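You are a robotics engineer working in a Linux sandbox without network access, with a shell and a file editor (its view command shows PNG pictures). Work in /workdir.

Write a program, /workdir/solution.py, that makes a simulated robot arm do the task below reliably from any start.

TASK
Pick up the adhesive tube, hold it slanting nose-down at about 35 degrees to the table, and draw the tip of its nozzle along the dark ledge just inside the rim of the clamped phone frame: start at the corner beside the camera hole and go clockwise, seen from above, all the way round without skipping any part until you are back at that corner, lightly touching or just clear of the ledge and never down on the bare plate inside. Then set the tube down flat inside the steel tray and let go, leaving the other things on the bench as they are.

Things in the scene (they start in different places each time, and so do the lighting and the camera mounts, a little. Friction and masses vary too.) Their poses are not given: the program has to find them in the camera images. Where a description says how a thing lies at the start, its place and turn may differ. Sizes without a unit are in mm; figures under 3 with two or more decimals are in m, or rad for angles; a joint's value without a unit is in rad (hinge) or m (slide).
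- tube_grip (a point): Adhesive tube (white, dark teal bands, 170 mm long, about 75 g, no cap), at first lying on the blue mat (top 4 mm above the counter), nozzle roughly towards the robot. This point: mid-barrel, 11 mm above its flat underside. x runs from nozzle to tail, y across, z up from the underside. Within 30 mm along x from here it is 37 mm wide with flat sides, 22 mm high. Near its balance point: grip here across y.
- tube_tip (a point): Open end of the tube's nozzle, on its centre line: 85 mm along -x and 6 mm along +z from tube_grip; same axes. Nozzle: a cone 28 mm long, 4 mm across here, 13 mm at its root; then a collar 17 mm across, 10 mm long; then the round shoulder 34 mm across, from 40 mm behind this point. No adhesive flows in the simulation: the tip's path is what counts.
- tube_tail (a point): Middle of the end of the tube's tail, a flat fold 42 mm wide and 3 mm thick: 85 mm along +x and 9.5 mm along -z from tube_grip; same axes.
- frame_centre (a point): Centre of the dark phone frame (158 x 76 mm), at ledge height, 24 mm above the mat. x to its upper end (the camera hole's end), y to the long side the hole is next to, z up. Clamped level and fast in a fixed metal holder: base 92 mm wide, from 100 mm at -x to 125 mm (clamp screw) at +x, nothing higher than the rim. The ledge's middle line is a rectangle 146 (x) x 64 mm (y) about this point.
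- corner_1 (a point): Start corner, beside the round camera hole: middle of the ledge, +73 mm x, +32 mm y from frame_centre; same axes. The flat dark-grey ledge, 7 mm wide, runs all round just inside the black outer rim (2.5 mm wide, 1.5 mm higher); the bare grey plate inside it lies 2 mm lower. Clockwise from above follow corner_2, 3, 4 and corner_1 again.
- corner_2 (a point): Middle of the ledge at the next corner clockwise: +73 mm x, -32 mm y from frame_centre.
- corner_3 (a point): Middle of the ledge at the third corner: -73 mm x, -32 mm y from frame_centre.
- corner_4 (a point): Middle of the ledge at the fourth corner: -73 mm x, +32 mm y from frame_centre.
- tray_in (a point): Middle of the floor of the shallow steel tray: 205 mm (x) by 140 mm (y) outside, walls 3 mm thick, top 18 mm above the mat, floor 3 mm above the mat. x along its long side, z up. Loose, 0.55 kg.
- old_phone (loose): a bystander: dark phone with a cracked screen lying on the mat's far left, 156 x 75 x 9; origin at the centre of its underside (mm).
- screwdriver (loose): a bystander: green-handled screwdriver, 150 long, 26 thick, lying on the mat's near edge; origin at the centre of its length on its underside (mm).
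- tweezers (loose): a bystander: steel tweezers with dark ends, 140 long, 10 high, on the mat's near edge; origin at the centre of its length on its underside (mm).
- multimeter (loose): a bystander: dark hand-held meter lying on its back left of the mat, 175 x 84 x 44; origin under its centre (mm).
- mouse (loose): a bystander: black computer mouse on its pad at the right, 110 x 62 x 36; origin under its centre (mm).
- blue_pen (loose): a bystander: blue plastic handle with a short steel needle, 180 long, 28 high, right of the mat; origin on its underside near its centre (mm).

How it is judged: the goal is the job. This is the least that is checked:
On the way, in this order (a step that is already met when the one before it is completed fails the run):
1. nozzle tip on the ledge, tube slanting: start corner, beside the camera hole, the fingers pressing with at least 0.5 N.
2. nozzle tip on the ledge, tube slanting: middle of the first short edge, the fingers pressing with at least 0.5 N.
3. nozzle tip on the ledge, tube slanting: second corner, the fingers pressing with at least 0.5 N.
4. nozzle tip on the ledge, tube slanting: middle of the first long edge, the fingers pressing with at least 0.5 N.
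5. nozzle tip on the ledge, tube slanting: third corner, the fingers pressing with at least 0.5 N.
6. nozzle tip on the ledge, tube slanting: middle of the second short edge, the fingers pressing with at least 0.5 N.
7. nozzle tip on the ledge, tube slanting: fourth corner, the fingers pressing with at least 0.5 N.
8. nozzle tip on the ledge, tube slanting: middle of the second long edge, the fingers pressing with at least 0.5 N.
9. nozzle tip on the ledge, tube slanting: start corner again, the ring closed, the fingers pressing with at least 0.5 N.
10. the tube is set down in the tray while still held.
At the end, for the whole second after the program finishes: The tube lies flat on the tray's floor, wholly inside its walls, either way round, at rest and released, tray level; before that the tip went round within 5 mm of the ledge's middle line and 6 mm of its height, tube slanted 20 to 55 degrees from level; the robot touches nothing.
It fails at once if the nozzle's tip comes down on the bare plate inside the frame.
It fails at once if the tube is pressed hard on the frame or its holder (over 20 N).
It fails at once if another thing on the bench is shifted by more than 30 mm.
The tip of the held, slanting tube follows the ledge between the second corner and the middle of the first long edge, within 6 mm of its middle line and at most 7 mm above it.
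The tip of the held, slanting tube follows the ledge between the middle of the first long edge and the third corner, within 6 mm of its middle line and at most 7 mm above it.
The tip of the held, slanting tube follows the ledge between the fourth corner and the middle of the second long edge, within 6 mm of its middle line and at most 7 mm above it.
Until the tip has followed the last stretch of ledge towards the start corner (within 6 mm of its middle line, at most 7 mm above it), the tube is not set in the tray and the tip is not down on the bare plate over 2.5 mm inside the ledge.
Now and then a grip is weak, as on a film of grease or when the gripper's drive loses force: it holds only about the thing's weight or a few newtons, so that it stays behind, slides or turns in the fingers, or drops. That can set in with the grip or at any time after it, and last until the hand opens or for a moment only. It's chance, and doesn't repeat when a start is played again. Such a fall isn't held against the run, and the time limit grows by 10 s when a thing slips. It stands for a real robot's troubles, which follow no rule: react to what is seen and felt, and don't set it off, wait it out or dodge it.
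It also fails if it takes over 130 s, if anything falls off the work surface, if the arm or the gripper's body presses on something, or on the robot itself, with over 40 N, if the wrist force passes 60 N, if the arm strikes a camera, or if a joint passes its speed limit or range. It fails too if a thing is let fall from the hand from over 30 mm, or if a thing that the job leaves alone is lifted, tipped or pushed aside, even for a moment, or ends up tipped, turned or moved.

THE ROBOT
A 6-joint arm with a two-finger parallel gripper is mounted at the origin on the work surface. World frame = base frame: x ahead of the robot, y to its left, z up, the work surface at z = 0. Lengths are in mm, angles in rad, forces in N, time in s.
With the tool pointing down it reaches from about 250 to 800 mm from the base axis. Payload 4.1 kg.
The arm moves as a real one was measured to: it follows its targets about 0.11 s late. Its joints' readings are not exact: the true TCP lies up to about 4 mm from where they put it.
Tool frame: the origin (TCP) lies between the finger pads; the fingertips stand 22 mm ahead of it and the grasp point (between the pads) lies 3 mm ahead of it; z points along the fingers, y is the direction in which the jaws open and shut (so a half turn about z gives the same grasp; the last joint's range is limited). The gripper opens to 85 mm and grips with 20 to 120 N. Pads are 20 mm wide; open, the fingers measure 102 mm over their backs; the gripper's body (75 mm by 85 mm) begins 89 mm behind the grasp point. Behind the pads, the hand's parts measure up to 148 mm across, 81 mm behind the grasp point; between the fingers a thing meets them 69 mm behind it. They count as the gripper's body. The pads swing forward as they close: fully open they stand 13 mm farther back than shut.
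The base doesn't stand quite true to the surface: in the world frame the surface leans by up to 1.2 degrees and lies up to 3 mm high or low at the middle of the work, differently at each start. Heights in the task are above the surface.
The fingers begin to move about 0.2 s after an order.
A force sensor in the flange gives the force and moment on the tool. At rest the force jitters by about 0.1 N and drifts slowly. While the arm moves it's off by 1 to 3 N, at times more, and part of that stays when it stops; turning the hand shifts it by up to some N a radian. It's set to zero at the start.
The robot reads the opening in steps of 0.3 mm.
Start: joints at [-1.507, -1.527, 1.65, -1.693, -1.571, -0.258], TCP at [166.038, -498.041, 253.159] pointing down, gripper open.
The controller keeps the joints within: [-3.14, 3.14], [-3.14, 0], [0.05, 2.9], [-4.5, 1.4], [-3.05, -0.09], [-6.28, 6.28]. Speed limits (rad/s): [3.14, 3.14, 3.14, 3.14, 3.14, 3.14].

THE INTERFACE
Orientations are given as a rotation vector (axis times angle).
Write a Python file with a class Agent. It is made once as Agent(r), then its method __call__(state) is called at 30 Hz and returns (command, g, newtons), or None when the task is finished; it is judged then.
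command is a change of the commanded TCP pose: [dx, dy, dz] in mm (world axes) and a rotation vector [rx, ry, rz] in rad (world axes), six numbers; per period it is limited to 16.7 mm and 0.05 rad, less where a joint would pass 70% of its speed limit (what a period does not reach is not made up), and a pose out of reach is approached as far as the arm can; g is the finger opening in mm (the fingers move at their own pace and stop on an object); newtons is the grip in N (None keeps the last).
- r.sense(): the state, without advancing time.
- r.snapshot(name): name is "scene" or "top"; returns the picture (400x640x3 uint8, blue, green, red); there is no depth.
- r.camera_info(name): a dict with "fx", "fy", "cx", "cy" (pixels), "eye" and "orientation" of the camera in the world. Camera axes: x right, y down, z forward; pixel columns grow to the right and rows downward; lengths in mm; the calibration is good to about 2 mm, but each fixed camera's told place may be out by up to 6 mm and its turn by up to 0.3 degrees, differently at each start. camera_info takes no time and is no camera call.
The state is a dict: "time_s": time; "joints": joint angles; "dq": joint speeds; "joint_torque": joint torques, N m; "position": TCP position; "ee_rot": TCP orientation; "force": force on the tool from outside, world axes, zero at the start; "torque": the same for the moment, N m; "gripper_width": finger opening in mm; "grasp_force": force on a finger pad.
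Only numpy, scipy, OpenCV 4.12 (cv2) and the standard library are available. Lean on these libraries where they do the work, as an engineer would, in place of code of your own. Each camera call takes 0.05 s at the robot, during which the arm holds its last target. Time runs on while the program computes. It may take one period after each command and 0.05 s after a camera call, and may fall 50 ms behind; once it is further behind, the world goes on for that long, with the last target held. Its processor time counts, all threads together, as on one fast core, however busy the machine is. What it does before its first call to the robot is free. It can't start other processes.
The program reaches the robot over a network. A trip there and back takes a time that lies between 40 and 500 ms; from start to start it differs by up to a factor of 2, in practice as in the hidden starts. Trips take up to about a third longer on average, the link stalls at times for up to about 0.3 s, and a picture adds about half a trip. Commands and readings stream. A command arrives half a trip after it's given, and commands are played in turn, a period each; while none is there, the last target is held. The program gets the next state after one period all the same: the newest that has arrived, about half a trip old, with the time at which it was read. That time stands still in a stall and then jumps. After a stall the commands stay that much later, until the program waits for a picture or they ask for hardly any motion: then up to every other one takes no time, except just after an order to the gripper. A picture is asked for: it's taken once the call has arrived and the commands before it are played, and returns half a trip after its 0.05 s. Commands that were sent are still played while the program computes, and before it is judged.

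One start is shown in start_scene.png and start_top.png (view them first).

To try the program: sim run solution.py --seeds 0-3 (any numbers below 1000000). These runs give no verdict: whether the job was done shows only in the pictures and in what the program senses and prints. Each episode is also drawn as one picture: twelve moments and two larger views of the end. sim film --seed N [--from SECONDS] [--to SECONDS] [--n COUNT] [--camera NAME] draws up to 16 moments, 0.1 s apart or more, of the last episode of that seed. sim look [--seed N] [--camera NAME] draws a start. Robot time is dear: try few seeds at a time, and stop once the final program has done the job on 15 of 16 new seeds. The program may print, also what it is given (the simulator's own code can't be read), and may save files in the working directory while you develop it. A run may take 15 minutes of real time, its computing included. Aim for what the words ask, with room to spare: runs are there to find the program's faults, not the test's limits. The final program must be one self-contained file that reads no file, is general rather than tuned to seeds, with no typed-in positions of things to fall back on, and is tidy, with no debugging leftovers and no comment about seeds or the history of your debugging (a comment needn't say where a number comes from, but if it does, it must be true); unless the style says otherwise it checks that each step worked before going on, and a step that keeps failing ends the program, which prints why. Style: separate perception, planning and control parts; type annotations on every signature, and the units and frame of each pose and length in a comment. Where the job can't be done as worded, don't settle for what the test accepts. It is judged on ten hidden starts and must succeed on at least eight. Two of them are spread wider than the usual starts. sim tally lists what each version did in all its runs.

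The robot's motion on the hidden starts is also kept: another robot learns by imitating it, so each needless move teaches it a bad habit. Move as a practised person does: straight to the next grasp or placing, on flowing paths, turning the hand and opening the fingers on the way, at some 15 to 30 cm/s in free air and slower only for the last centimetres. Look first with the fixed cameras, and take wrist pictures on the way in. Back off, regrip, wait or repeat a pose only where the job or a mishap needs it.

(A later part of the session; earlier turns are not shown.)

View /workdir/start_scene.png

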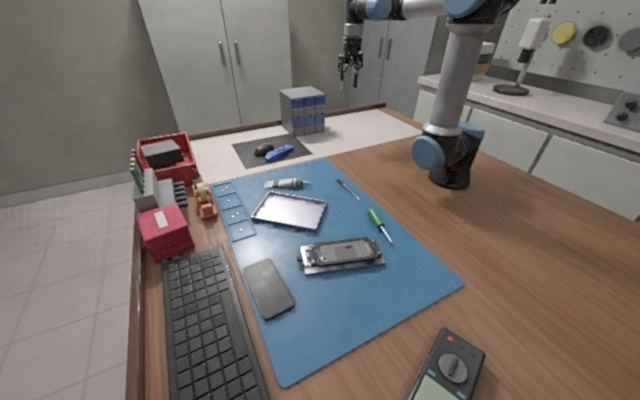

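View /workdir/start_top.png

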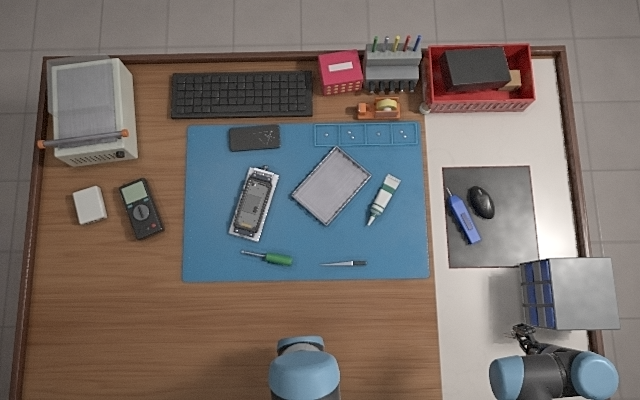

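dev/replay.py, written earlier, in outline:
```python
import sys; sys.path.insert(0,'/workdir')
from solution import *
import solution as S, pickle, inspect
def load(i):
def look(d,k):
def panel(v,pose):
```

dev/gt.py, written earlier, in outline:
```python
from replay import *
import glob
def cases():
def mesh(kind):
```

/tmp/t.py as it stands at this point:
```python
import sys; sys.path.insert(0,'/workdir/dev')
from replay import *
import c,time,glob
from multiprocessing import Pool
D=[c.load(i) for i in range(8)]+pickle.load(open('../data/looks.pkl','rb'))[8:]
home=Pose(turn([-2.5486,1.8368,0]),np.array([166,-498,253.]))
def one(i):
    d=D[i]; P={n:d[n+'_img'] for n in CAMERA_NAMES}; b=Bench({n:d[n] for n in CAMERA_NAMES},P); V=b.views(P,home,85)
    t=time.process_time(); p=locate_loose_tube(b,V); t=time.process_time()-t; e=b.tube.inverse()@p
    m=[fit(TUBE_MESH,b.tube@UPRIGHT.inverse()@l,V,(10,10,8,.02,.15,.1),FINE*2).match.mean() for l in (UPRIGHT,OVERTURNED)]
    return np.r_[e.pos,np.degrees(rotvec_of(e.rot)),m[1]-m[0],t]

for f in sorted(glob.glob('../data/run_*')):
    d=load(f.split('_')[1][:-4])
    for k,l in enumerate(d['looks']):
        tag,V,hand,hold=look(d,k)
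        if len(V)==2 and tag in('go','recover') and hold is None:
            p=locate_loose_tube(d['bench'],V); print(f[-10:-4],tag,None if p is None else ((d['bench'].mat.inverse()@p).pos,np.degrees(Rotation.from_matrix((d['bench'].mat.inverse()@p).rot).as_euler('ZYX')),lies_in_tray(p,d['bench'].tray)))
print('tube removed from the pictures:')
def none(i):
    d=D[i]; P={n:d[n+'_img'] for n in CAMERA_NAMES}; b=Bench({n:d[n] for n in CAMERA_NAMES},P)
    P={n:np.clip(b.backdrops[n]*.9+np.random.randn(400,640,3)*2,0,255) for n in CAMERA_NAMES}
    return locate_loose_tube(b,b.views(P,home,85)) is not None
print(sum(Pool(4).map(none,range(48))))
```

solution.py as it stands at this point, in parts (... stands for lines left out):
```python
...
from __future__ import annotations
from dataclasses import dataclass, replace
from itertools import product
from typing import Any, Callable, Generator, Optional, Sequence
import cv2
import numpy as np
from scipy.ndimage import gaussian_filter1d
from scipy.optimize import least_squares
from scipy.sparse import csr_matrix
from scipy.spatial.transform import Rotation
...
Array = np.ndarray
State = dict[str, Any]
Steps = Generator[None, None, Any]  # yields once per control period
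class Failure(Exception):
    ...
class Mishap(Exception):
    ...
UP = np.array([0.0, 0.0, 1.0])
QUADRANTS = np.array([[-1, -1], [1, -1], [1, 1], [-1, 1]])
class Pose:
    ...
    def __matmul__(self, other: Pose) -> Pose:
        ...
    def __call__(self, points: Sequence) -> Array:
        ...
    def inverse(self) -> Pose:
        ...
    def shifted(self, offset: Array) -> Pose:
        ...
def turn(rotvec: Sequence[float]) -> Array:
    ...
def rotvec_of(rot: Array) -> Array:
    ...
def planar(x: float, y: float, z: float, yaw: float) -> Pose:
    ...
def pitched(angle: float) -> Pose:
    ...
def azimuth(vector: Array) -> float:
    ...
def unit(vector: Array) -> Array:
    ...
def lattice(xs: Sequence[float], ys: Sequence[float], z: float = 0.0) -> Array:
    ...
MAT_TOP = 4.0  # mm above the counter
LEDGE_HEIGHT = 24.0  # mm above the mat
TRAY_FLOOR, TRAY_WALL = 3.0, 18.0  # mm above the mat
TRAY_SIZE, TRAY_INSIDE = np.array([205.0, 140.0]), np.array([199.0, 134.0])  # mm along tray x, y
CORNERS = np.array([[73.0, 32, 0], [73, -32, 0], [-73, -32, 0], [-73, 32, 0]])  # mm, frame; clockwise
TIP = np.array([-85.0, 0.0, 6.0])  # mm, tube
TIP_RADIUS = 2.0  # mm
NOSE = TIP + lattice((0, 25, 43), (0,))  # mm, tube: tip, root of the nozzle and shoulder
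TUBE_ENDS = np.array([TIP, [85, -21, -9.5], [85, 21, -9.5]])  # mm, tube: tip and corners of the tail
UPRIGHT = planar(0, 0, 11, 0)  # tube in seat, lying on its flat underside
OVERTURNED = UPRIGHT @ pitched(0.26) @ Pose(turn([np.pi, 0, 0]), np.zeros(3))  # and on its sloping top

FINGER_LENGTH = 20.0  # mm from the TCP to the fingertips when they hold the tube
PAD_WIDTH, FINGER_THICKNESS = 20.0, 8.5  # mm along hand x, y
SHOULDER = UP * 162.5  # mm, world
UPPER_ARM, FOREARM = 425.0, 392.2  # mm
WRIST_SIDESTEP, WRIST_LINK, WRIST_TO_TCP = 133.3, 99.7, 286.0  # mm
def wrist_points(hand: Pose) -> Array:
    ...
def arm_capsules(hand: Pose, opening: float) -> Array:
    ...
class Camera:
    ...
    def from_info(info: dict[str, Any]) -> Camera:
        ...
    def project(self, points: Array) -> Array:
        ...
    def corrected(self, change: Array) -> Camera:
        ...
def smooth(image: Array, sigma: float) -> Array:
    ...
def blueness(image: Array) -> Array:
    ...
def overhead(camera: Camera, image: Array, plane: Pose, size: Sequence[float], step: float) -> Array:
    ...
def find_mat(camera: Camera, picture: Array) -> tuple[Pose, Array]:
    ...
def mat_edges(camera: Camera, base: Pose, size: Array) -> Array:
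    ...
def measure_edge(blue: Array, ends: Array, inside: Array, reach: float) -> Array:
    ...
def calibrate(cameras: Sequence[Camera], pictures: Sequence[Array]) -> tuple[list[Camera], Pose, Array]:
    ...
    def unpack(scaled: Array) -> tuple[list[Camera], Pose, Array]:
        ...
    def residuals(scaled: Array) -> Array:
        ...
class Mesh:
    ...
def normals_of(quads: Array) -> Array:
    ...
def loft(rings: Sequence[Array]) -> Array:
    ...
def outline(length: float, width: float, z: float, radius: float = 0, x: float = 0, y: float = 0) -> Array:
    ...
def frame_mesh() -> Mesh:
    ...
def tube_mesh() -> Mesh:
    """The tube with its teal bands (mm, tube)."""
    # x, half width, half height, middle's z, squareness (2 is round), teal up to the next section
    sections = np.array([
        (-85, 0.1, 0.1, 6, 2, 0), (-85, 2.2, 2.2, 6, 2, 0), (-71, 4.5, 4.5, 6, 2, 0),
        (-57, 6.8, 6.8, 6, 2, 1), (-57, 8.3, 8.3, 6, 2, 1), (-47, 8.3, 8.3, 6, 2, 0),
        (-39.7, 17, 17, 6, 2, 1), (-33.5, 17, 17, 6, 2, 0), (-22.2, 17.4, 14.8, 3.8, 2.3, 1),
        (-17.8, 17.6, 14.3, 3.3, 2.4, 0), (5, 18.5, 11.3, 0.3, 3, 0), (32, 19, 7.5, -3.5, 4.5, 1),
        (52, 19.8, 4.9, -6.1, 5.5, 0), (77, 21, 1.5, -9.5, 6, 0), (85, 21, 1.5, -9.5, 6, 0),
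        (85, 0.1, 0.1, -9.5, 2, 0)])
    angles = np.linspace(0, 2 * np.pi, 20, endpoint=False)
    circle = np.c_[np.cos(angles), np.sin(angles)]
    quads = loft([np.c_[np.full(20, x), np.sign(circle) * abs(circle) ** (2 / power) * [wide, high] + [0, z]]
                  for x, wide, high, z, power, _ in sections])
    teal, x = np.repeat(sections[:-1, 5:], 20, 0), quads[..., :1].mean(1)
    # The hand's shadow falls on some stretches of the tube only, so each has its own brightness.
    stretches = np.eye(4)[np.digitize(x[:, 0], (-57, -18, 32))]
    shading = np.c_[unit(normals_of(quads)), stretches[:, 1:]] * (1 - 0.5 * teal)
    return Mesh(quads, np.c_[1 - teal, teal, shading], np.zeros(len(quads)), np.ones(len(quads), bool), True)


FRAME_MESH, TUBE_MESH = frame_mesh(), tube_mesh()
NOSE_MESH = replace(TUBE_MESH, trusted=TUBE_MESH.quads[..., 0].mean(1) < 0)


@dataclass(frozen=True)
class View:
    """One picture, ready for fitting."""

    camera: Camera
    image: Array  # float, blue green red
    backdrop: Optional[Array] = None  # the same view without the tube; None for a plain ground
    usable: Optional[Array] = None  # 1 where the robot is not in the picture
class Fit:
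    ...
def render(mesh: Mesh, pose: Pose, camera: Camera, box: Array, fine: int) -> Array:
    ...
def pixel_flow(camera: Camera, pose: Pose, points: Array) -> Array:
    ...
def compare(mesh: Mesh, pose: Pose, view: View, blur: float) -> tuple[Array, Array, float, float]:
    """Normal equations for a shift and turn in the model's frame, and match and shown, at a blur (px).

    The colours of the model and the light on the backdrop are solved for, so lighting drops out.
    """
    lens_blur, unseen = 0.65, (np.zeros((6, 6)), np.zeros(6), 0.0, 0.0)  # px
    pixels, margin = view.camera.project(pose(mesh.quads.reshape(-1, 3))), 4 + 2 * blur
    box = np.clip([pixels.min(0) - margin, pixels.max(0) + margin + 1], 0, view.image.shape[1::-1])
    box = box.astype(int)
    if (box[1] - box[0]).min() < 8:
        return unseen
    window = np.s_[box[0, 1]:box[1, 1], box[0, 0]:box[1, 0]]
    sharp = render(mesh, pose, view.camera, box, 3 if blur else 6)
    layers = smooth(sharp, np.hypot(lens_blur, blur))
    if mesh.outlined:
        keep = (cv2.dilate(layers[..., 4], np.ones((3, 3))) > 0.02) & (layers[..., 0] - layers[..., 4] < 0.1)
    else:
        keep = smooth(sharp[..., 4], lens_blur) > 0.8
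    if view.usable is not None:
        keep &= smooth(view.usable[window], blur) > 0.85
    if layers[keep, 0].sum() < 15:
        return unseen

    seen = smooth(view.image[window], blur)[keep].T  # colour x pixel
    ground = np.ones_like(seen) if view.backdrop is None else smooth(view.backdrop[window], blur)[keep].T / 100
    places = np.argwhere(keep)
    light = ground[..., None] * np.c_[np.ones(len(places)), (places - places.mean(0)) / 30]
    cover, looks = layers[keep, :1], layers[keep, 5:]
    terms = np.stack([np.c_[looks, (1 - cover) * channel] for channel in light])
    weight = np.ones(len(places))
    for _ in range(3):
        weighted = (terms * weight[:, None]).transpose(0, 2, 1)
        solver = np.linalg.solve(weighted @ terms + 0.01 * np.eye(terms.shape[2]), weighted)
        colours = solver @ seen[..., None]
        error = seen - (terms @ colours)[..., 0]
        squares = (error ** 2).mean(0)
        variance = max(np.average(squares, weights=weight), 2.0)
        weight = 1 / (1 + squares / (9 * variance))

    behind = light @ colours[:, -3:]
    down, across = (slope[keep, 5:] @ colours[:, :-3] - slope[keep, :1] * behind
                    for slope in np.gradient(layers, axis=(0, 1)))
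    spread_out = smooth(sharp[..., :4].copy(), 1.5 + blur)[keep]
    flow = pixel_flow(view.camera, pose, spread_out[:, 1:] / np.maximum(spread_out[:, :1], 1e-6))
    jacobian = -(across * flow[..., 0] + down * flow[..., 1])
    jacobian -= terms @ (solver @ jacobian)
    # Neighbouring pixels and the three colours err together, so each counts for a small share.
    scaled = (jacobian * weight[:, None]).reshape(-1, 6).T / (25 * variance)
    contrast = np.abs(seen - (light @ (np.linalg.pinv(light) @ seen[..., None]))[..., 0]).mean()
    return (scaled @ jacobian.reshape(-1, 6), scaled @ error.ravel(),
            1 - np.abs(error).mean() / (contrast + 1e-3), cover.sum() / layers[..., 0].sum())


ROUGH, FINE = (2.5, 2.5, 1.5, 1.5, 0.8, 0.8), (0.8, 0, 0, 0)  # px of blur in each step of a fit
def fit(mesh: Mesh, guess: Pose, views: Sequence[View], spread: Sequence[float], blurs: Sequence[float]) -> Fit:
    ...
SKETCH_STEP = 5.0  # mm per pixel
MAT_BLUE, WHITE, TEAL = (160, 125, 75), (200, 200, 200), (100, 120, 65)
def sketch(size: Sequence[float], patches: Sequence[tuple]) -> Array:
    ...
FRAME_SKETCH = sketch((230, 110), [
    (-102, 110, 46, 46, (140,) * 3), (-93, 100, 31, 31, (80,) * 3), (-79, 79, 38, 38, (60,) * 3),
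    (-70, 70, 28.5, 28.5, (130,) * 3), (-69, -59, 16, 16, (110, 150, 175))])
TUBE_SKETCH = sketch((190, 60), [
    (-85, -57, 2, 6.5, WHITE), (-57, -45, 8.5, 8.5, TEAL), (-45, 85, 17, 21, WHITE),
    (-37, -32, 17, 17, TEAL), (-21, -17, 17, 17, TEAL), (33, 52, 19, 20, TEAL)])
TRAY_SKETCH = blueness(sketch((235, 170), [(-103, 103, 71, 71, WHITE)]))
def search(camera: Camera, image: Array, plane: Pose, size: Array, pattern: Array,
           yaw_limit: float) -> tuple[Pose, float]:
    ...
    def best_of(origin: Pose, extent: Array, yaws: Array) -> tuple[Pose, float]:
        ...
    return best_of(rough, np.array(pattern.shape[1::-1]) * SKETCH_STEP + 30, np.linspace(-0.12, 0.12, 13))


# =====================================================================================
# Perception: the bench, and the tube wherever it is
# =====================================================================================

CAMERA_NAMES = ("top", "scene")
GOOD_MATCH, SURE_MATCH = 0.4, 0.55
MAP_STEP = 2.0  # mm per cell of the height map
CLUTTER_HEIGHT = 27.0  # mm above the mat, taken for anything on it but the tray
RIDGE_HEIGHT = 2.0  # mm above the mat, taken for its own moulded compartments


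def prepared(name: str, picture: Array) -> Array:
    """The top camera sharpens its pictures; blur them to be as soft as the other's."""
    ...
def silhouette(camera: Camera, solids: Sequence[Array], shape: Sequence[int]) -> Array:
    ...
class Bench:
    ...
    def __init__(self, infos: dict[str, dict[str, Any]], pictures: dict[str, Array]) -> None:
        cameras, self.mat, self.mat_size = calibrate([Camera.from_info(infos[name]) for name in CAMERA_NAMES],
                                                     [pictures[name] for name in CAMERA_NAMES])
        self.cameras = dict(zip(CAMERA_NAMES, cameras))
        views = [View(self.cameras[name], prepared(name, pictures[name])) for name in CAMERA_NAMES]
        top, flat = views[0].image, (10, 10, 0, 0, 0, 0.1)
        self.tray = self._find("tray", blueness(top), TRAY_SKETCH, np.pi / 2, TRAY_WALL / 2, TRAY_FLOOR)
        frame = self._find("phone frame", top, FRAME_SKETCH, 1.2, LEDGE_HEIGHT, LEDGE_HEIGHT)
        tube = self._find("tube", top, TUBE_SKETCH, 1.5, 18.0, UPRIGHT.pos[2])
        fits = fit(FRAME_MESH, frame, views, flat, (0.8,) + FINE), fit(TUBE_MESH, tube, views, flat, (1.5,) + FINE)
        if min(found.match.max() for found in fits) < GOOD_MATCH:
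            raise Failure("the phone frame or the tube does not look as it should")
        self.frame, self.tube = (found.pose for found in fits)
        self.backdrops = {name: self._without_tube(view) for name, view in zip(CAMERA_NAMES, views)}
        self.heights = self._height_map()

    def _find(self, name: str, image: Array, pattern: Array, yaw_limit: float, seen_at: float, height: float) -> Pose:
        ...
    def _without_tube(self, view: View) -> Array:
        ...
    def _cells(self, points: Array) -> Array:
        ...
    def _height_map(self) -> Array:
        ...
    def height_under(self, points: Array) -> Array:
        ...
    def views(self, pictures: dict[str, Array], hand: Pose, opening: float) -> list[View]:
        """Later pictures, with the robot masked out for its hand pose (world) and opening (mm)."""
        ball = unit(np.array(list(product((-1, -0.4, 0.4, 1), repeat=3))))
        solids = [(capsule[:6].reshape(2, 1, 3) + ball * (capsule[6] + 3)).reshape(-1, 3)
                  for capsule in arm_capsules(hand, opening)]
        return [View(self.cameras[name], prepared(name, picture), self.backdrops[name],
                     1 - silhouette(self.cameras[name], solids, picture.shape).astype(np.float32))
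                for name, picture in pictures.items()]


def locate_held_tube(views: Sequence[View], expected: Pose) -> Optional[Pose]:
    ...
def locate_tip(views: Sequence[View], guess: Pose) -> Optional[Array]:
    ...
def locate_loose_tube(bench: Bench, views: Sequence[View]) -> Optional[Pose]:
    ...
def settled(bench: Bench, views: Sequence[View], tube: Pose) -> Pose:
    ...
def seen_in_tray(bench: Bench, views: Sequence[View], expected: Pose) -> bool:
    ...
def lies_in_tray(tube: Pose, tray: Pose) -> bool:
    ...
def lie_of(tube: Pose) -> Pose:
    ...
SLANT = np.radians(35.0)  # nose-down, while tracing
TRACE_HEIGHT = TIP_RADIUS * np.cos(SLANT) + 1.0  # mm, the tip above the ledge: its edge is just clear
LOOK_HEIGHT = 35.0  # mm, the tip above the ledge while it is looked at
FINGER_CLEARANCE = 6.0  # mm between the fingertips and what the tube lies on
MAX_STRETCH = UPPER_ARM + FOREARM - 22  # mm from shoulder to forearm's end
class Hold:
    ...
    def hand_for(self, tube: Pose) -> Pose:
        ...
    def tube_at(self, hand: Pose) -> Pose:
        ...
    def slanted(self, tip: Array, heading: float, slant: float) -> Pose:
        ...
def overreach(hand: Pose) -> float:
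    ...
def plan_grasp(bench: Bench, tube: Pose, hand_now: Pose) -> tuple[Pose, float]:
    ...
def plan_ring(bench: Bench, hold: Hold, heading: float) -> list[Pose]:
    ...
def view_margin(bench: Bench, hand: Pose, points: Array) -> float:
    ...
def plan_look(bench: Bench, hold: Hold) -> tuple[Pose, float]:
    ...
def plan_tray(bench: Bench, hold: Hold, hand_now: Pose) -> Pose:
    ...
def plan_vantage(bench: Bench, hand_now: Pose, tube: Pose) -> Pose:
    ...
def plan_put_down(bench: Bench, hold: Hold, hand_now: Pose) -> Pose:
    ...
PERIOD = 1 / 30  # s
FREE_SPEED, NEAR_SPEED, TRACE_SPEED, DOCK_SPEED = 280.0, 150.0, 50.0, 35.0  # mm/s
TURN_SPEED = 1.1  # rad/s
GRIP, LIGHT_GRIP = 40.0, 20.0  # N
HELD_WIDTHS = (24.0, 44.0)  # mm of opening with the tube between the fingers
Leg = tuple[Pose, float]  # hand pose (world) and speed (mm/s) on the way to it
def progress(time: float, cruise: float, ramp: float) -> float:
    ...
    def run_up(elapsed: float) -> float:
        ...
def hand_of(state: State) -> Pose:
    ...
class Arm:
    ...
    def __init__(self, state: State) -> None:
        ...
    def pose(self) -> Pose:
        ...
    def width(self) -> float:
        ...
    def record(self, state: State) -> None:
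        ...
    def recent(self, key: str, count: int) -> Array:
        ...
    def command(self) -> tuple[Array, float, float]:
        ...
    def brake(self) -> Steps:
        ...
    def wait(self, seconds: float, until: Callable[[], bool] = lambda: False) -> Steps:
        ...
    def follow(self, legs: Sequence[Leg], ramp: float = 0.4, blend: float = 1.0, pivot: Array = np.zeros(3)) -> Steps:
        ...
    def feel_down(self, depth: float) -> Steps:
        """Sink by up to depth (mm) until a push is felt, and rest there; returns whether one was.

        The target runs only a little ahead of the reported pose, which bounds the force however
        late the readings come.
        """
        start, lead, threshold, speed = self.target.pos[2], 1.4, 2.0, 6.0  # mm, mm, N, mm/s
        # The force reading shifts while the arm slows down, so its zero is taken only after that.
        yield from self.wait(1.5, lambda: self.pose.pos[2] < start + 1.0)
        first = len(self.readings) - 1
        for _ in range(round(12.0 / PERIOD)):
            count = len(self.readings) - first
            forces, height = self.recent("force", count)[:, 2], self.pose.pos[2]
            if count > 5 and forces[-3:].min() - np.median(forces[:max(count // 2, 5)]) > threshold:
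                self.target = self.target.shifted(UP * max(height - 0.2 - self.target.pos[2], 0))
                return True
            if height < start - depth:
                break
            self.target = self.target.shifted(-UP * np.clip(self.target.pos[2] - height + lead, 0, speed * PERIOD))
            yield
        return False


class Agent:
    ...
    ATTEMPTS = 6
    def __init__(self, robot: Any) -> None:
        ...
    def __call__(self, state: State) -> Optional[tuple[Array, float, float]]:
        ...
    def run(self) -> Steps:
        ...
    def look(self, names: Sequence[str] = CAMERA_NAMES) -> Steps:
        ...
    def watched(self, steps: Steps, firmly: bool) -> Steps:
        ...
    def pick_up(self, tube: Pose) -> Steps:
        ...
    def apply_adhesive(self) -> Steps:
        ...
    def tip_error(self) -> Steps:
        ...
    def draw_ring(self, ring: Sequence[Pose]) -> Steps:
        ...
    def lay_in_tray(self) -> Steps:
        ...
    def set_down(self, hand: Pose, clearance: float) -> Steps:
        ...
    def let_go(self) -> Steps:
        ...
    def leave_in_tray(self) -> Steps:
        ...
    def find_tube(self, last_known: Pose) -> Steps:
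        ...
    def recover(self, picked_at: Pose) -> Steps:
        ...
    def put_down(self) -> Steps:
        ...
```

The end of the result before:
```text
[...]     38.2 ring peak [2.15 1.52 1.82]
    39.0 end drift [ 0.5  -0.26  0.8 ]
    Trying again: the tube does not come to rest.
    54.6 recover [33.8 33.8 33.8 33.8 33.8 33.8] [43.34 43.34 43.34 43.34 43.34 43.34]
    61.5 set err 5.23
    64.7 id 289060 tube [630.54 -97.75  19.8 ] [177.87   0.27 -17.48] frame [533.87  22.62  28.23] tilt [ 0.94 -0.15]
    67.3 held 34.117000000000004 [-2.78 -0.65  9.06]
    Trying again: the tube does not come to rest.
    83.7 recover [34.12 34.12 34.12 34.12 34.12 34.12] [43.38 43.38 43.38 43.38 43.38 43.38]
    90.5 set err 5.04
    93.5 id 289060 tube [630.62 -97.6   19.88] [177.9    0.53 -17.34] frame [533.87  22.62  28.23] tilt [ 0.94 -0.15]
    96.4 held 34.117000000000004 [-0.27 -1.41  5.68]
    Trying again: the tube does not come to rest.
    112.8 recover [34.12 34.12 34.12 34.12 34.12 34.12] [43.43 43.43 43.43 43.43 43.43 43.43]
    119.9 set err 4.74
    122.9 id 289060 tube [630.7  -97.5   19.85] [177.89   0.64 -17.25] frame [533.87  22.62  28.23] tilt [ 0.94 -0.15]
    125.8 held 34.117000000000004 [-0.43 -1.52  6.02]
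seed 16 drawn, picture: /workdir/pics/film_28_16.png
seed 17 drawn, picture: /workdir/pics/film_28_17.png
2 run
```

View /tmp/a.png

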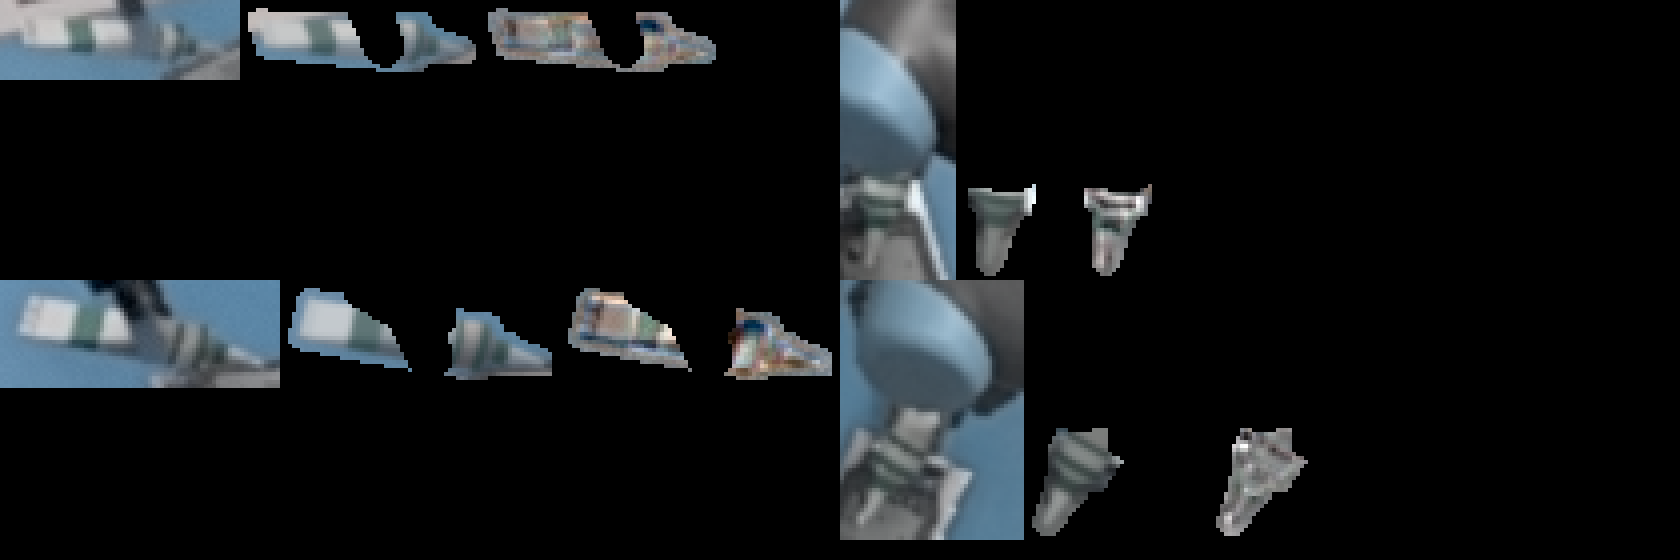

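```bash
cd /workdir; sim film --seed 17 --from 11.5 --to 27 --n 12 --camera scene; cd dev; cat > /tmp/t.py <<'E'
import sys; sys.path.insert(0,'/workdir/dev')
from replay import *
d=load(289060); b=d['bench']; print(b.tray.pos)
for l in d['log'][::6]:
    if 41<l[1]['time_s']<55: print(l[0],round(l[1]['time_s'],1),l[2],l[1]['position'],l[1]['force'],l[1]['gripper_width'])
o=[]
for k in range(len(d['looks']))[1:8]:
    tag,V,hand,hold=look(d,k)
    if hold is None:
        p=locate_loose_tube(b,V)
        if p is None: print(k,'none'); continue
        seat=p@lie_of(p).inverse(); F=[fit(TUBE_MESH,seat@l,V,(10,10,8,.02,.15,.1),FINE*2) for l in (UPRIGHT,OVERTURNED)]
        for f in F: print(k,f.match,(b.mat.inverse()@f.pose).pos,np.degrees(Rotation.from_matrix(f.pose.rot).as_euler('ZYX'))); o+=[panel(v,f.pose) for v in V[::-1]]
d=load(275243); tag,V,hand,hold=look(d,0); ex=hold.tube_at(hand)
for dx in (-6,-3,0,3,6):
  for dy in (-5,0,5):
    f=fit(NOSE_MESH,ex.shifted(np.array([dx,dy,0])),V,(5,5,5,0,0,0),(.8,0,0,0,0,0,0,0)); print(dx,dy,f.pose.pos-ex.pos,f.match)
show(o,4,'/tmp/a.png',2)
E
python3 /tmp/t.py
```

View /tmp/a.png

```text
picture: /workdir/pics/part_0_17.png
[628.22 252.32  11.25]
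set 41.1 [632.54 246.18  44.34] [632.61 245.97  67.92] [-2.02 -0.52 -0.07] 33.804
set 41.3 [632.54 246.18  44.34] [632.41 246.15  50.93] [-1.86 -1.48  2.1 ] 33.804
set 41.5 [632.54 246.18  44.34] [632.42 246.21  46.22] [-3.98 -1.18 15.06] 33.804
set 41.7 [632.54 246.18  44.34] [632.55 246.25  45.88] [-4.53 -1.67 18.93] 33.804
set 41.9 [632.54 246.18  44.34] [632.55 246.24  45.87] [-4.4  -1.56 18.87] 33.804
set 42.1 [632.54 246.18  44.34] [632.55 246.25  45.88] [-4.43 -1.79 19.04] 33.804
set 42.2 [632.54 246.18  44.34] [632.55 246.25  45.89] [-4.55 -1.66 18.98] 33.804
set 42.5 [632.54 246.18  44.34] [632.55 246.25  45.88] [-4.45 -1.56 18.58] 33.804
set 42.7 [632.54 246.18  44.34] [632.55 246.25  45.89] [-4.52 -1.16 18.77] 33.804
set 42.9 [632.54 246.18  44.34] [632.55 246.27  45.87] [-4.46 -1.9  18.91] 33.804
set 43.1 [632.54 246.18  44.34] [632.55 246.26  45.87] [-4.43 -1.66 18.99] 33.804
set 43.3 [632.54 246.18  44.34] [632.56 246.26  45.9 ] [-4.21 -1.79 18.86] 33.804
set 43.5 [632.54 246.18  44.34] [632.55 246.25  45.88] [-4.52 -1.49 18.87] 33.804
set 43.7 [632.54 246.18  44.34] [632.55 246.26  45.9 ] [-4.48 -1.8  18.86] 33.804
set 43.9 [632.54 246.18  44.34] [632.54 246.26  45.89] [-4.17 -1.62 18.74] 33.804
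set 44.1 [632.54 246.18  44.34] [632.56 246.26  45.9 ] [-4.18 -1.76 18.96] 33.804
set 44.3 [632.54 246.18  44.34] [632.55 246.27  45.9 ] [-4.26 -1.63 18.92] 33.804
set 44.5 [632.54 246.18  44.34] [632.55 246.26  45.9 ] [-4.21 -1.68 18.96] 33.804
set 44.6 [632.54 246.18  44.34] [632.53 246.26  45.88] [-4.24 -1.69 18.92] 33.804
set 44.9 [632.54 246.18  44.34] [632.56 246.25  45.89] [-4.22 -1.8  18.69] 33.804
set 45.0 [632.54 246.18  44.34] [632.56 246.25  45.89] [-4.34 -1.77 18.89] 33.804
set 45.3 [632.54 246.18  44.34] [632.56 246.25  45.89] [-4.5  -1.81 18.8 ] 33.804
set 45.5 [632.54 246.18  44.34] [632.55 246.26  45.88] [-4.26 -1.91 18.95] 33.804
set 45.6 [632.54 246.18  44.34] [632.55 246.26  45.88] [-4.45 -1.75 18.87] 33.804
set 45.8 [632.54 246.18  44.34] [632.55 246.26  45.88] [-4.32 -1.96 18.73] 33.804
set 46.1 [632.54 246.18  44.34] [632.54 246.27  45.87] [-4.09 -1.66 18.64] 33.804
set 46.2 [632.54 246.18  44.34] [632.55 246.25  45.88] [-3.99 -1.95 19.06] 33.804
set 46.5 [632.54 246.18  44.34] [632.56 246.26  45.89] [-4.22 -1.71 18.82] 33.804
set 46.7 [632.54 246.18  44.34] [632.54 246.26  45.86] [-4.39 -1.71 18.55] 33.804
set 46.9 [632.54 246.18  44.34] [632.57 246.25  45.89] [-4.19 -1.82 18.99] 33.804
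set 47.1 [632.54 246.18  44.34] [632.55 246.27  45.88] [-4.11 -1.66 18.94] 33.804
set 47.1 [632.54 246.18  44.34] [632.56 246.25  45.88] [-4.17 -1.86 18.96] 33.804
set 47.5 [632.54 246.18  44.34] [632.54 246.26  45.89] [-4.26 -1.68 18.88] 33.804
set 47.7 [632.54 246.18  44.34] [632.54 246.27  45.89] [-4.06 -1.69 18.9 ] 33.804
set 47.9 [632.54 246.18  44.34] [632.55 246.25  45.88] [-4.29 -1.91 18.77] 33.804
set 48.1 [632.54 246.18  44.34] [632.55 246.26  45.89] [-4.18 -1.63 18.85] 33.804
set 48.2 [632.54 246.18  44.34] [632.54 246.25  45.86] [-3.85 -1.43 18.87] 33.804
set 48.5 [632.54 246.18  44.34] [632.55 246.25  45.88] [-4.04 -1.95 18.82] 33.804
set 48.7 [632.54 246.18  44.34] [632.56 246.24  45.89] [-3.99 -1.94 18.84] 33.804
set 48.9 [632.54 246.18  44.34] [632.54 246.26  45.87] [-4.16 -1.79 19.04] 33.804
set 49.1 [632.54 246.18  44.34] [632.55 246.24  45.89] [-4.24 -2.01 18.94] 33.804
set 49.3 [632.54 246.18  44.34] [632.55 246.26  45.88] [-3.98 -1.47 19.2 ] 33.804
set 49.5 [632.54 246.18  44.34] [632.54 246.25  45.89] [-3.9  -1.68 18.98] 33.804
set 49.7 [632.54 246.18  44.34] [632.56 246.25  45.9 ] [-4.16 -1.69 18.93] 33.804
set 49.9 [632.54 246.18  44.34] [632.55 246.25  45.87] [-3.97 -1.57 18.81] 33.804
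set 50.1 [632.54 246.18  44.34] [632.55 246.26  45.89] [-4.06 -2.22 19.11] 33.804
set 50.3 [632.54 246.18  44.34] [632.55 246.27  45.88] [-4.22 -1.58 18.88] 33.804
set 50.5 [632.54 246.18  44.34] [632.55 246.23  45.89] [-3.96 -1.85 19.06] 33.804
set 50.7 [632.54 246.18  44.34] [632.54 246.27  45.89] [-4.01 -1.81 18.87] 33.804
set 50.9 [632.54 246.18  44.34] [632.54 246.26  45.87] [-4.11 -2.05 18.69] 33.804
set 51.1 [632.54 246.18  44.34] [632.54 246.27  45.88] [-3.93 -1.55 18.75] 33.804
set 51.3 [632.54 246.18  44.34] [632.54 246.27  45.88] [-4.06 -1.82 18.8 ] 33.804
set 51.5 [632.54 246.18  44.34] [632.54 246.27  45.89] [-4.32 -1.68 18.71] 33.804
set 51.6 [632.54 246.18  44.34] [632.55 246.25  45.86] [-4.27 -1.75 18.93] 33.804
set 51.8 [632.54 246.18  44.34] [632.54 246.28  45.9 ] [-4.19 -1.67 18.64] 33.804
set 52.0 [632.54 246.18  44.34] [632.55 246.27  45.88] [-4.13 -1.46 18.94] 33.804
set 52.3 [632.54 246.18  44.34] [632.55 246.25  45.9 ] [-4.19 -1.62 18.86] 33.804
set 52.4 [632.54 246.18  44.34] [632.55 246.25  45.87] [-4.17 -1.63 18.79] 33.804
set 52.6 [632.54 246.18  44.34] [632.54 246.26  45.88] [-4.3  -1.6  18.95] 33.804
set 52.9 [632.54 246.18  44.34] [632.55 246.25  45.89] [-4.18 -1.46 18.62] 33.804
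set 53.1 [632.54 246.18  44.34] [632.55 246.25  45.88] [-4.03 -2.02 18.6 ] 33.804
set 53.3 [632.54 246.18  44.34] [632.56 246.27  45.9 ] [-4.03 -1.47 18.7 ] 33.804
set 53.5 [632.54 246.18  44.34] [632.55 246.28  45.89] [-4.14 -1.61 18.71] 33.804
set 53.7 [632.54 246.18  44.34] [632.54 246.27  45.87] [-4.01 -1.5  18.85] 33.804
set 53.9 [632.54 246.18  44.34] [632.56 246.26  45.89] [-4.21 -1.56 18.8 ] 33.804
set 54.1 [632.54 246.18  44.34] [632.54 246.27  45.89] [-3.97 -1.8  18.74] 33.804
set 54.3 [632.54 246.18  44.34] [632.55 246.27  45.89] [-4.03 -1.58 18.85] 33.804
set 54.5 [632.54 246.18  44.34] [632.56 246.25  45.9 ] [-3.98 -1.69 18.81] 33.804
recover 54.7 [632.54 246.18  44.34] [632.54 246.26  45.88] [-4.16 -1.68 18.68] 33.804
recover 54.9 [632.54 246.18  47.07] [632.55 246.27  45.9 ] [-4.13 -1.76 18.58] 33.804
1 none
2 [0.83 0.74] [   8.2  -131.62   18.15] [ 7.2  -0.8  -2.31]
2 [0.84 0.82] [   7.16 -131.82   17.54] [  6.83  11.09 178.15]
6 [0.83 0.74] [ 41.73 -99.98  17.89] [ 0.31 -0.66 -2.18]
6 [0.83 0.83] [  40.8  -100.12   17.23] [ -0.05  11.26 177.99]
-6 -5 [3.58 5.33 1.72] [0.45 0.7 ]
-6 0 [-4.62  9.32  1.48] [0.32 0.43]
-6 5 [-4.6   9.54  1.64] [0.33 0.43]
-3 -5 [3.71 5.75 1.88] [0.47 0.69]
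-3 0 [3.67 5.97 1.91] [0.51 0.69]
-3 5 [3.26 6.53 1.49] [0.58 0.62]
0 -5 [3.65 5.71 1.76] [0.5  0.69]
0 0 [3.65 5.89 1.85] [0.52 0.69]
0 5 [3.52 6.24 1.8 ] [0.55 0.66]
3 -5 [3.72 5.8  1.81] [0.49 0.69]
3 0 [3.72 6.03 1.94] [0.51 0.69]
3 5 [3.64 6.21 1.88] [0.54 0.68]
6 -5 [3.7  5.75 1.74] [0.51 0.69]
6 0 [3.71 5.96 1.86] [0.5  0.69]
6 5 [3.81 6.37 2.05] [0.52 0.69]
```

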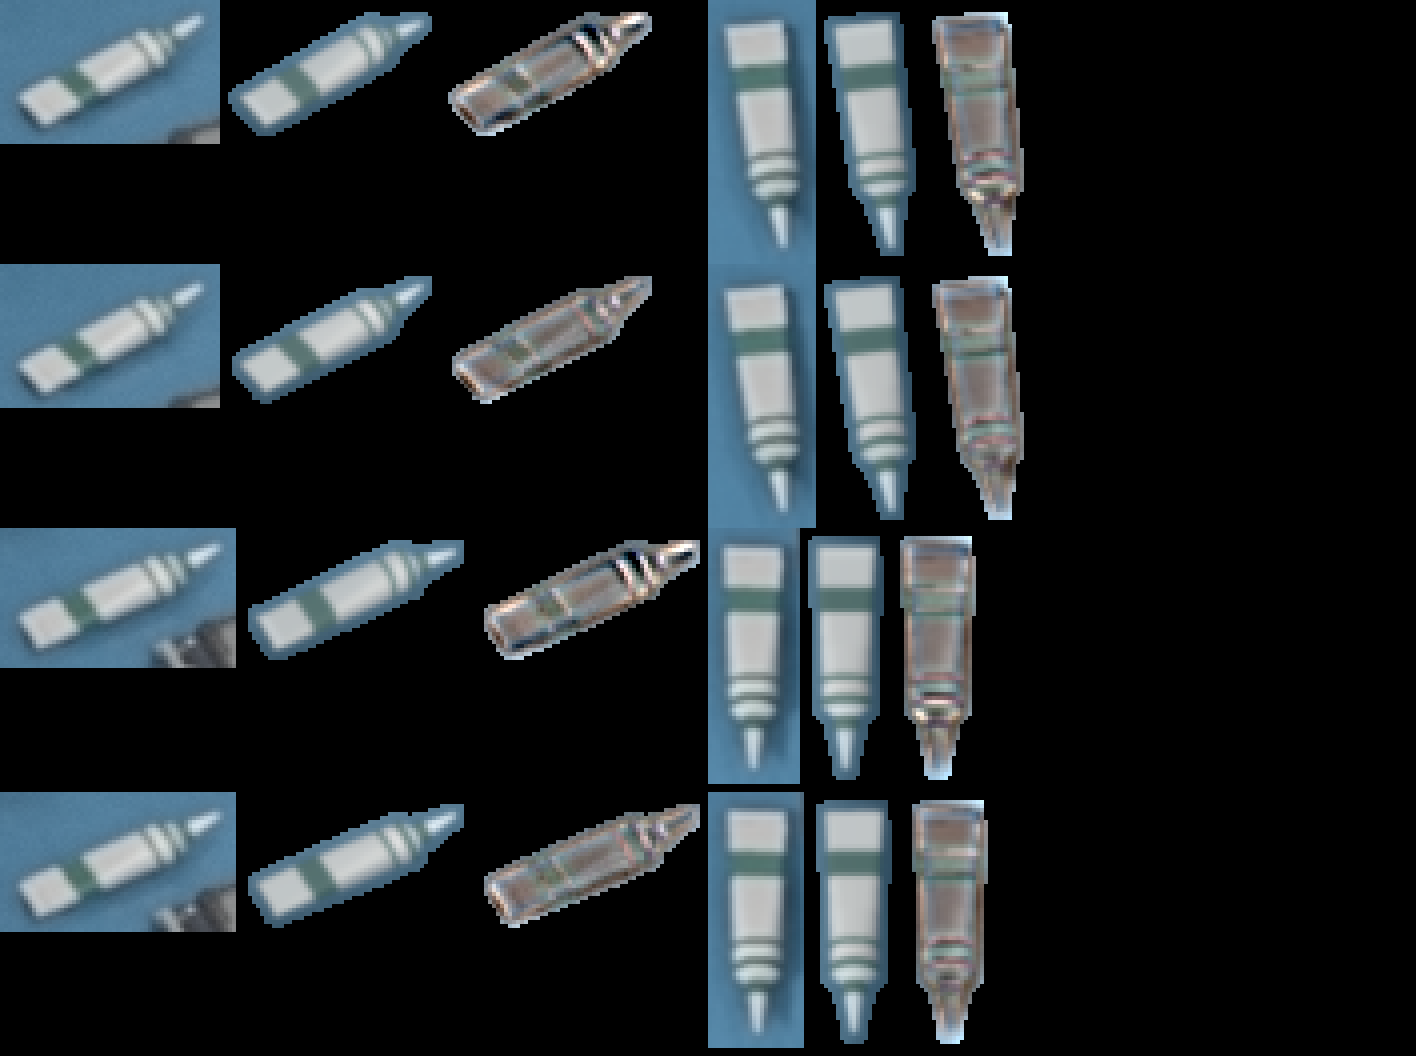

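```bash
cd /workdir/dev; cat > /tmp/t.py <<'E'
import sys; sys.path.insert(0,'/workdir/dev')
from replay import *
d=load(275243); tag,V,hand,hold=look(d,0); ex=hold.tube_at(hand); o=[]
for dx in (0,3,6):
  for dy in (3,6,9):
    f=fit(NOSE_MESH,ex.shifted(np.array([dx,dy,2])),V[:1],(50,50,0,0,0,0),(0,)*10); print(dx,dy,f.pose.pos-ex.pos,f.match)
p=ex.shifted(np.array([3.94,6.34,2.31]))
for q in (p,f.pose):
    a=panel(V[0],q); w=DBG[0][0]; o.append(np.hstack([a,V[0].backdrop[w],d['looks'][0][1][0][1][w]]))
show(o,11,'/tmp/a.png',1)
E
python3 /tmp/t.py
```

View /tmp/a.png

```text
0 3 [2.01 7.83 2.58] [0.62]
0 6 [2.01 7.97 2.74] [0.62]
0 9 [1.97 7.91 2.89] [0.62]
3 3 [2.31 7.73 1.45] [0.62]
3 6 [2.29 7.86 1.6 ] [0.62]
3 9 [2.24 7.77 1.75] [0.62]
6 3 [2.59 7.62 0.31] [0.62]
6 6 [2.55 7.63 0.46] [0.62]
6 9 [2.53 7.75 0.61] [0.62]
```

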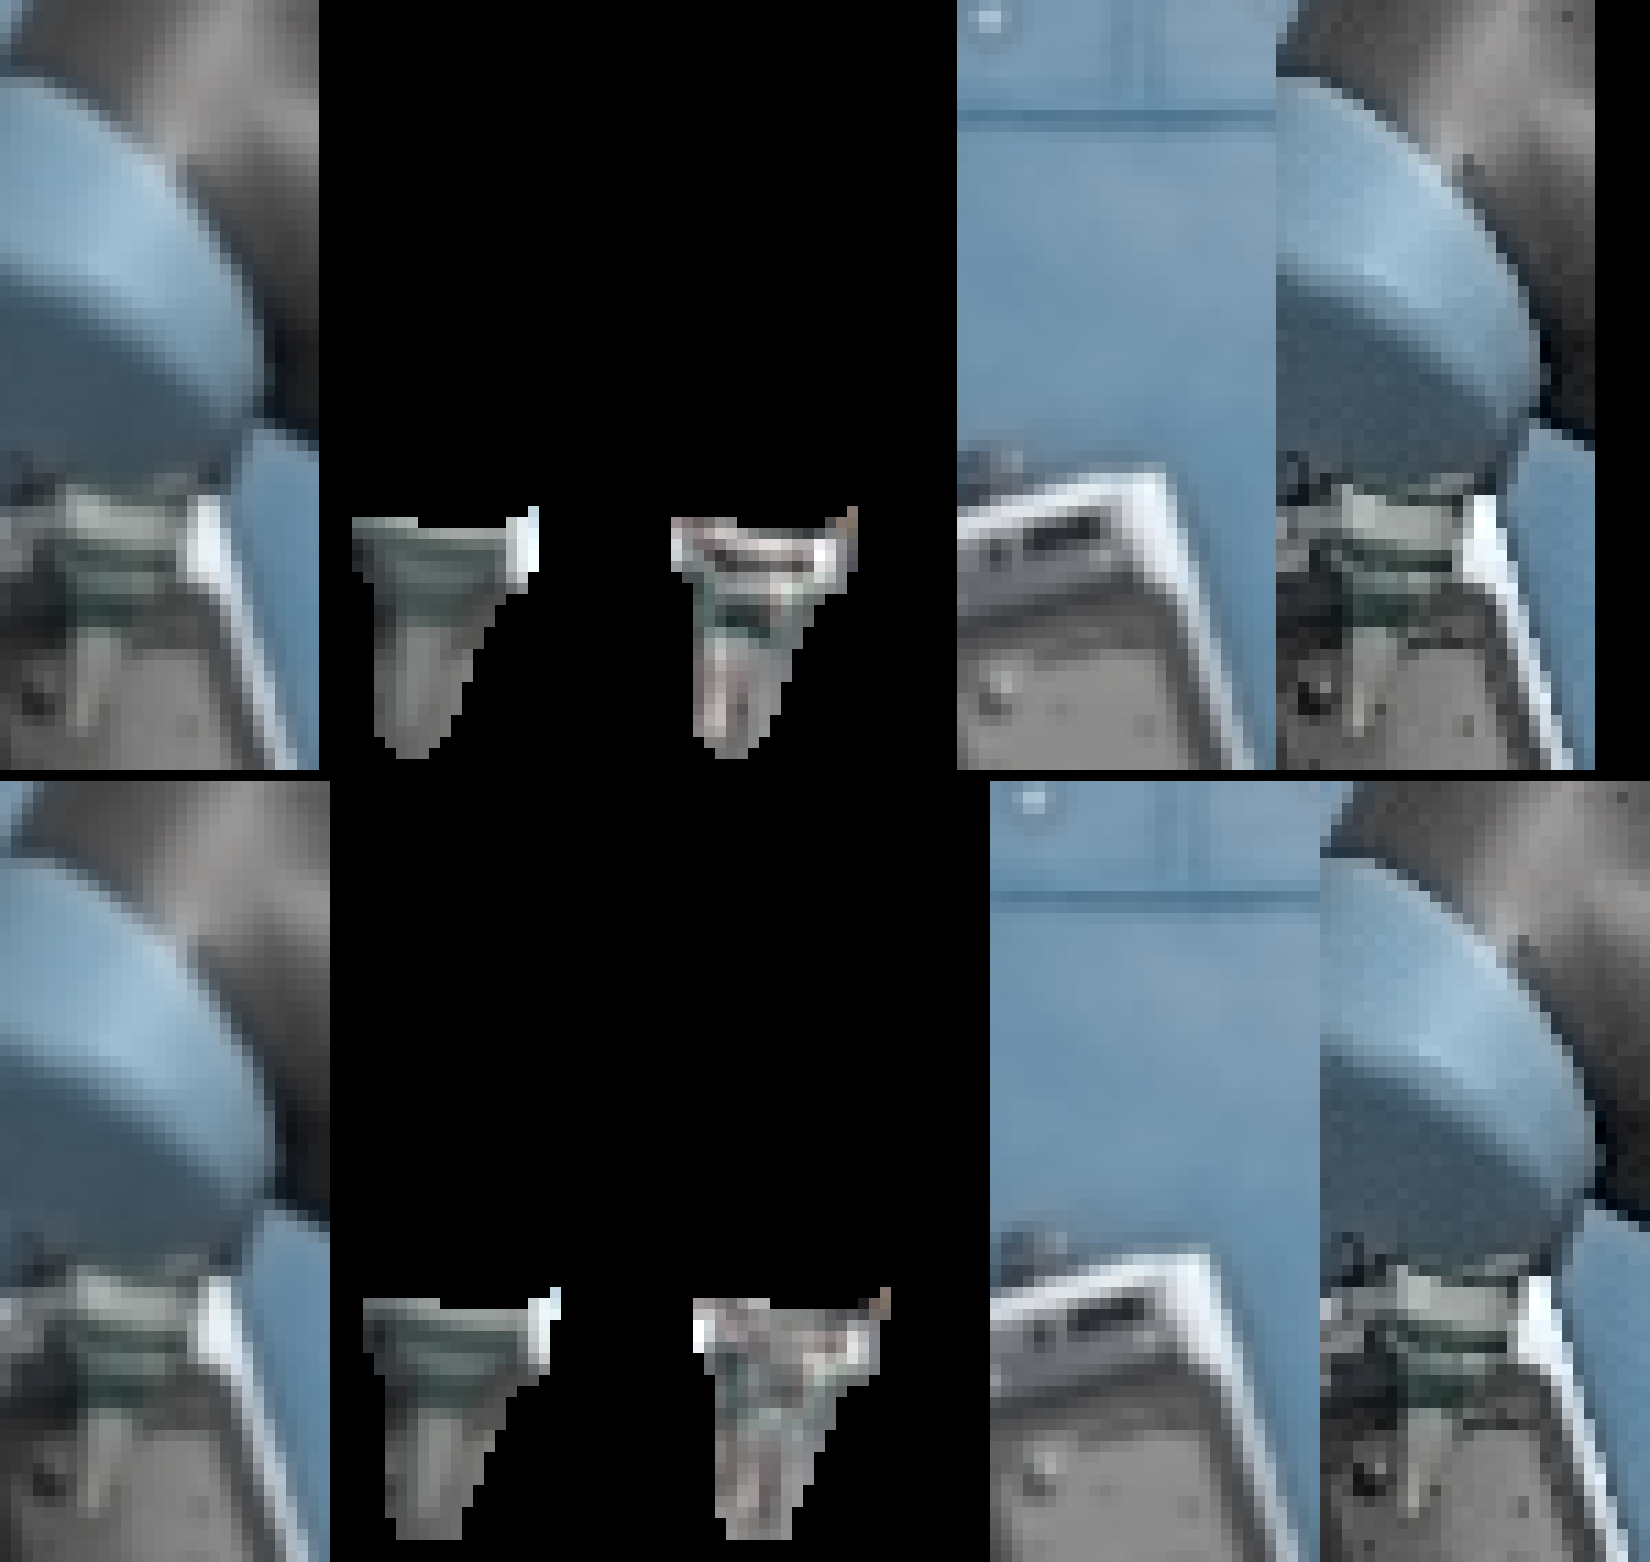

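```bash
cd /workdir; python3 - <<'E'
s=open('solution.py').read()
def rep(a,b):
    global s
    assert s.count(a)==1,a
    s=s.replace(a,b)
def between(a,b,new):
    global s
    i=s.index(a); j=s.index(b,i) if b else len(s); s=s[:i]+new+s[j:]
rep("OVERTURNED = UPRIGHT @ pitched(0.26) @ Pose(turn([np.pi, 0, 0]), np.zeros(3))  # and on its sloping top","OVERTURNED = Pose(pitched(0.195).rot @ turn([np.pi, 0, 0]), UP * 17.3)  # tube in seat, on its sloping top")
rep('''    image: Array  # float, blue green red
''','''    image: Array  # float, blue green red
    weight: float  # its say in a fit
''')
rep("(jacobian * weight[:, None]).reshape(-1, 6).T / (25 * variance)","(jacobian * weight[:, None]).reshape(-1, 6).T * view.weight / (25 * variance)")
rep('''CAMERA_NAMES = ("top", "scene")
''','''CAMERA_NAMES = ("top", "scene")
VIEW_WEIGHTS = {"top": 10.0, "scene": 1.0}  # the sharper top camera decides x and y, the other the height
''')
rep("prepared(name, pictures[name])) for name","prepared(name, pictures[name]), VIEW_WEIGHTS[name]) for name")
rep("prepared(name, picture), self.backdrops[name],","prepared(name, picture), VIEW_WEIGHTS[name], self.backdrops[name],")
between("        start, lead, threshold, speed","class Agent",'''        start, lead, speed = self.target.pos[2], 1.4, 6.0  # mm, mm, mm/s
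        # The force reading shifts while the arm slows down: only after that can a light push be told.
        moving_zero, slow = np.median(self.recent("force", 15)[:, 2]), []  # N
        for _ in range(round(10.0 / PERIOD)):
            push, height = self.recent("force", 3)[:, 2].min(), self.pose.pos[2]
            if push > moving_zero + 8 or len(slow) > 5 and push > np.median(slow[:max(len(slow) // 2, 5)]) + 2:
                self.target = self.target.shifted(UP * max(height - 0.2 - self.target.pos[2], 0))
                return True
            if height < start - depth:
                break
            if height < start + 1.0:
                slow.append(self.readings[-1]["force"][2])
                self.target = self.target.shifted(-UP * np.clip(self.target.pos[2] - height + lead, 0, speed * PERIOD))
            yield
        return False


''')
open('solution.py','w').write(s)
E
cd dev; cat > gt2.py <<'E'
from gt import *
def tip(V,ex):
    p=locate_held_tube(V,ex)
    return None if p is None else locate_tip(V,ex.shifted(p(NOSE[-1])-ex(NOSE[-1]))),p
C=cases(); e=np.array([(tip(c['V'],c['ex'])[0]-c['ex'](TIP))[2]-c['true'] for c in C]); print(e,e.mean(),e.std())
def one(f):
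    d=load(f.split('_')[1][:-4]); out=[]; rng=np.random.default_rng(0)
    for k,l in enumerate(d['looks']):
        if l[0]!='show' or len(l[1])<2: continue
        tag,V,hand,hold=look(d,k); ex=hold.tube_at(hand); t,p=tip(V,ex); at=ex.shifted(t-ex(TIP)); dev=[]
        for j in range(10):
            g=at@planar(*(unit(rng.normal(size=3))*[7,10,6]),0); r=tip(V,g)[0]; dev.append(99 if r is None else np.linalg.norm(r-t))
        ray=unit(V[0].camera.pose.pos-t); x=fit(NOSE_MESH,at,V[:1],(20,20,20,0,0,0),(0,)*6).pose(TIP)-t
        out.append(f"{f[-10:-4]} {t-ex(TIP)} toponly {np.linalg.norm(x-ray*(x@ray)):.2f} pitch {np.degrees(rotvec_of((ex.inverse()@p).rot)[1]):.1f} match {np.array([compare(NOSE_MESH,at,v,0)[2] for v in V])} restart {np.sort(dev)[-3:]}")
    return out
from multiprocessing import Pool
for o in Pool(4).map(one,sorted(glob.glob('../data/run_*'))): print('\n'.join(o))
E
OPENBLAS_NUM_THREADS=1 python3 gt2.py
```

```text
Traceback (most recent call last):
  File "/workdir/dev/gt2.py", line 5, in <module>
    C=cases(); e=np.array([(tip(c['V'],c['ex'])[0]-c['ex'](TIP))[2]-c['true'] for c in C]); print(e,e.mean(),e.std())
  File "/workdir/dev/gt.py", line 17, in cases
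    true=b.frame(TOUCH_SPOT+UP*1.64)[2]-hold.tube_at(ht)(TIP)[2]
                 ^^^^^^^^^^
NameError: name 'TOUCH_SPOT' is not defined
```

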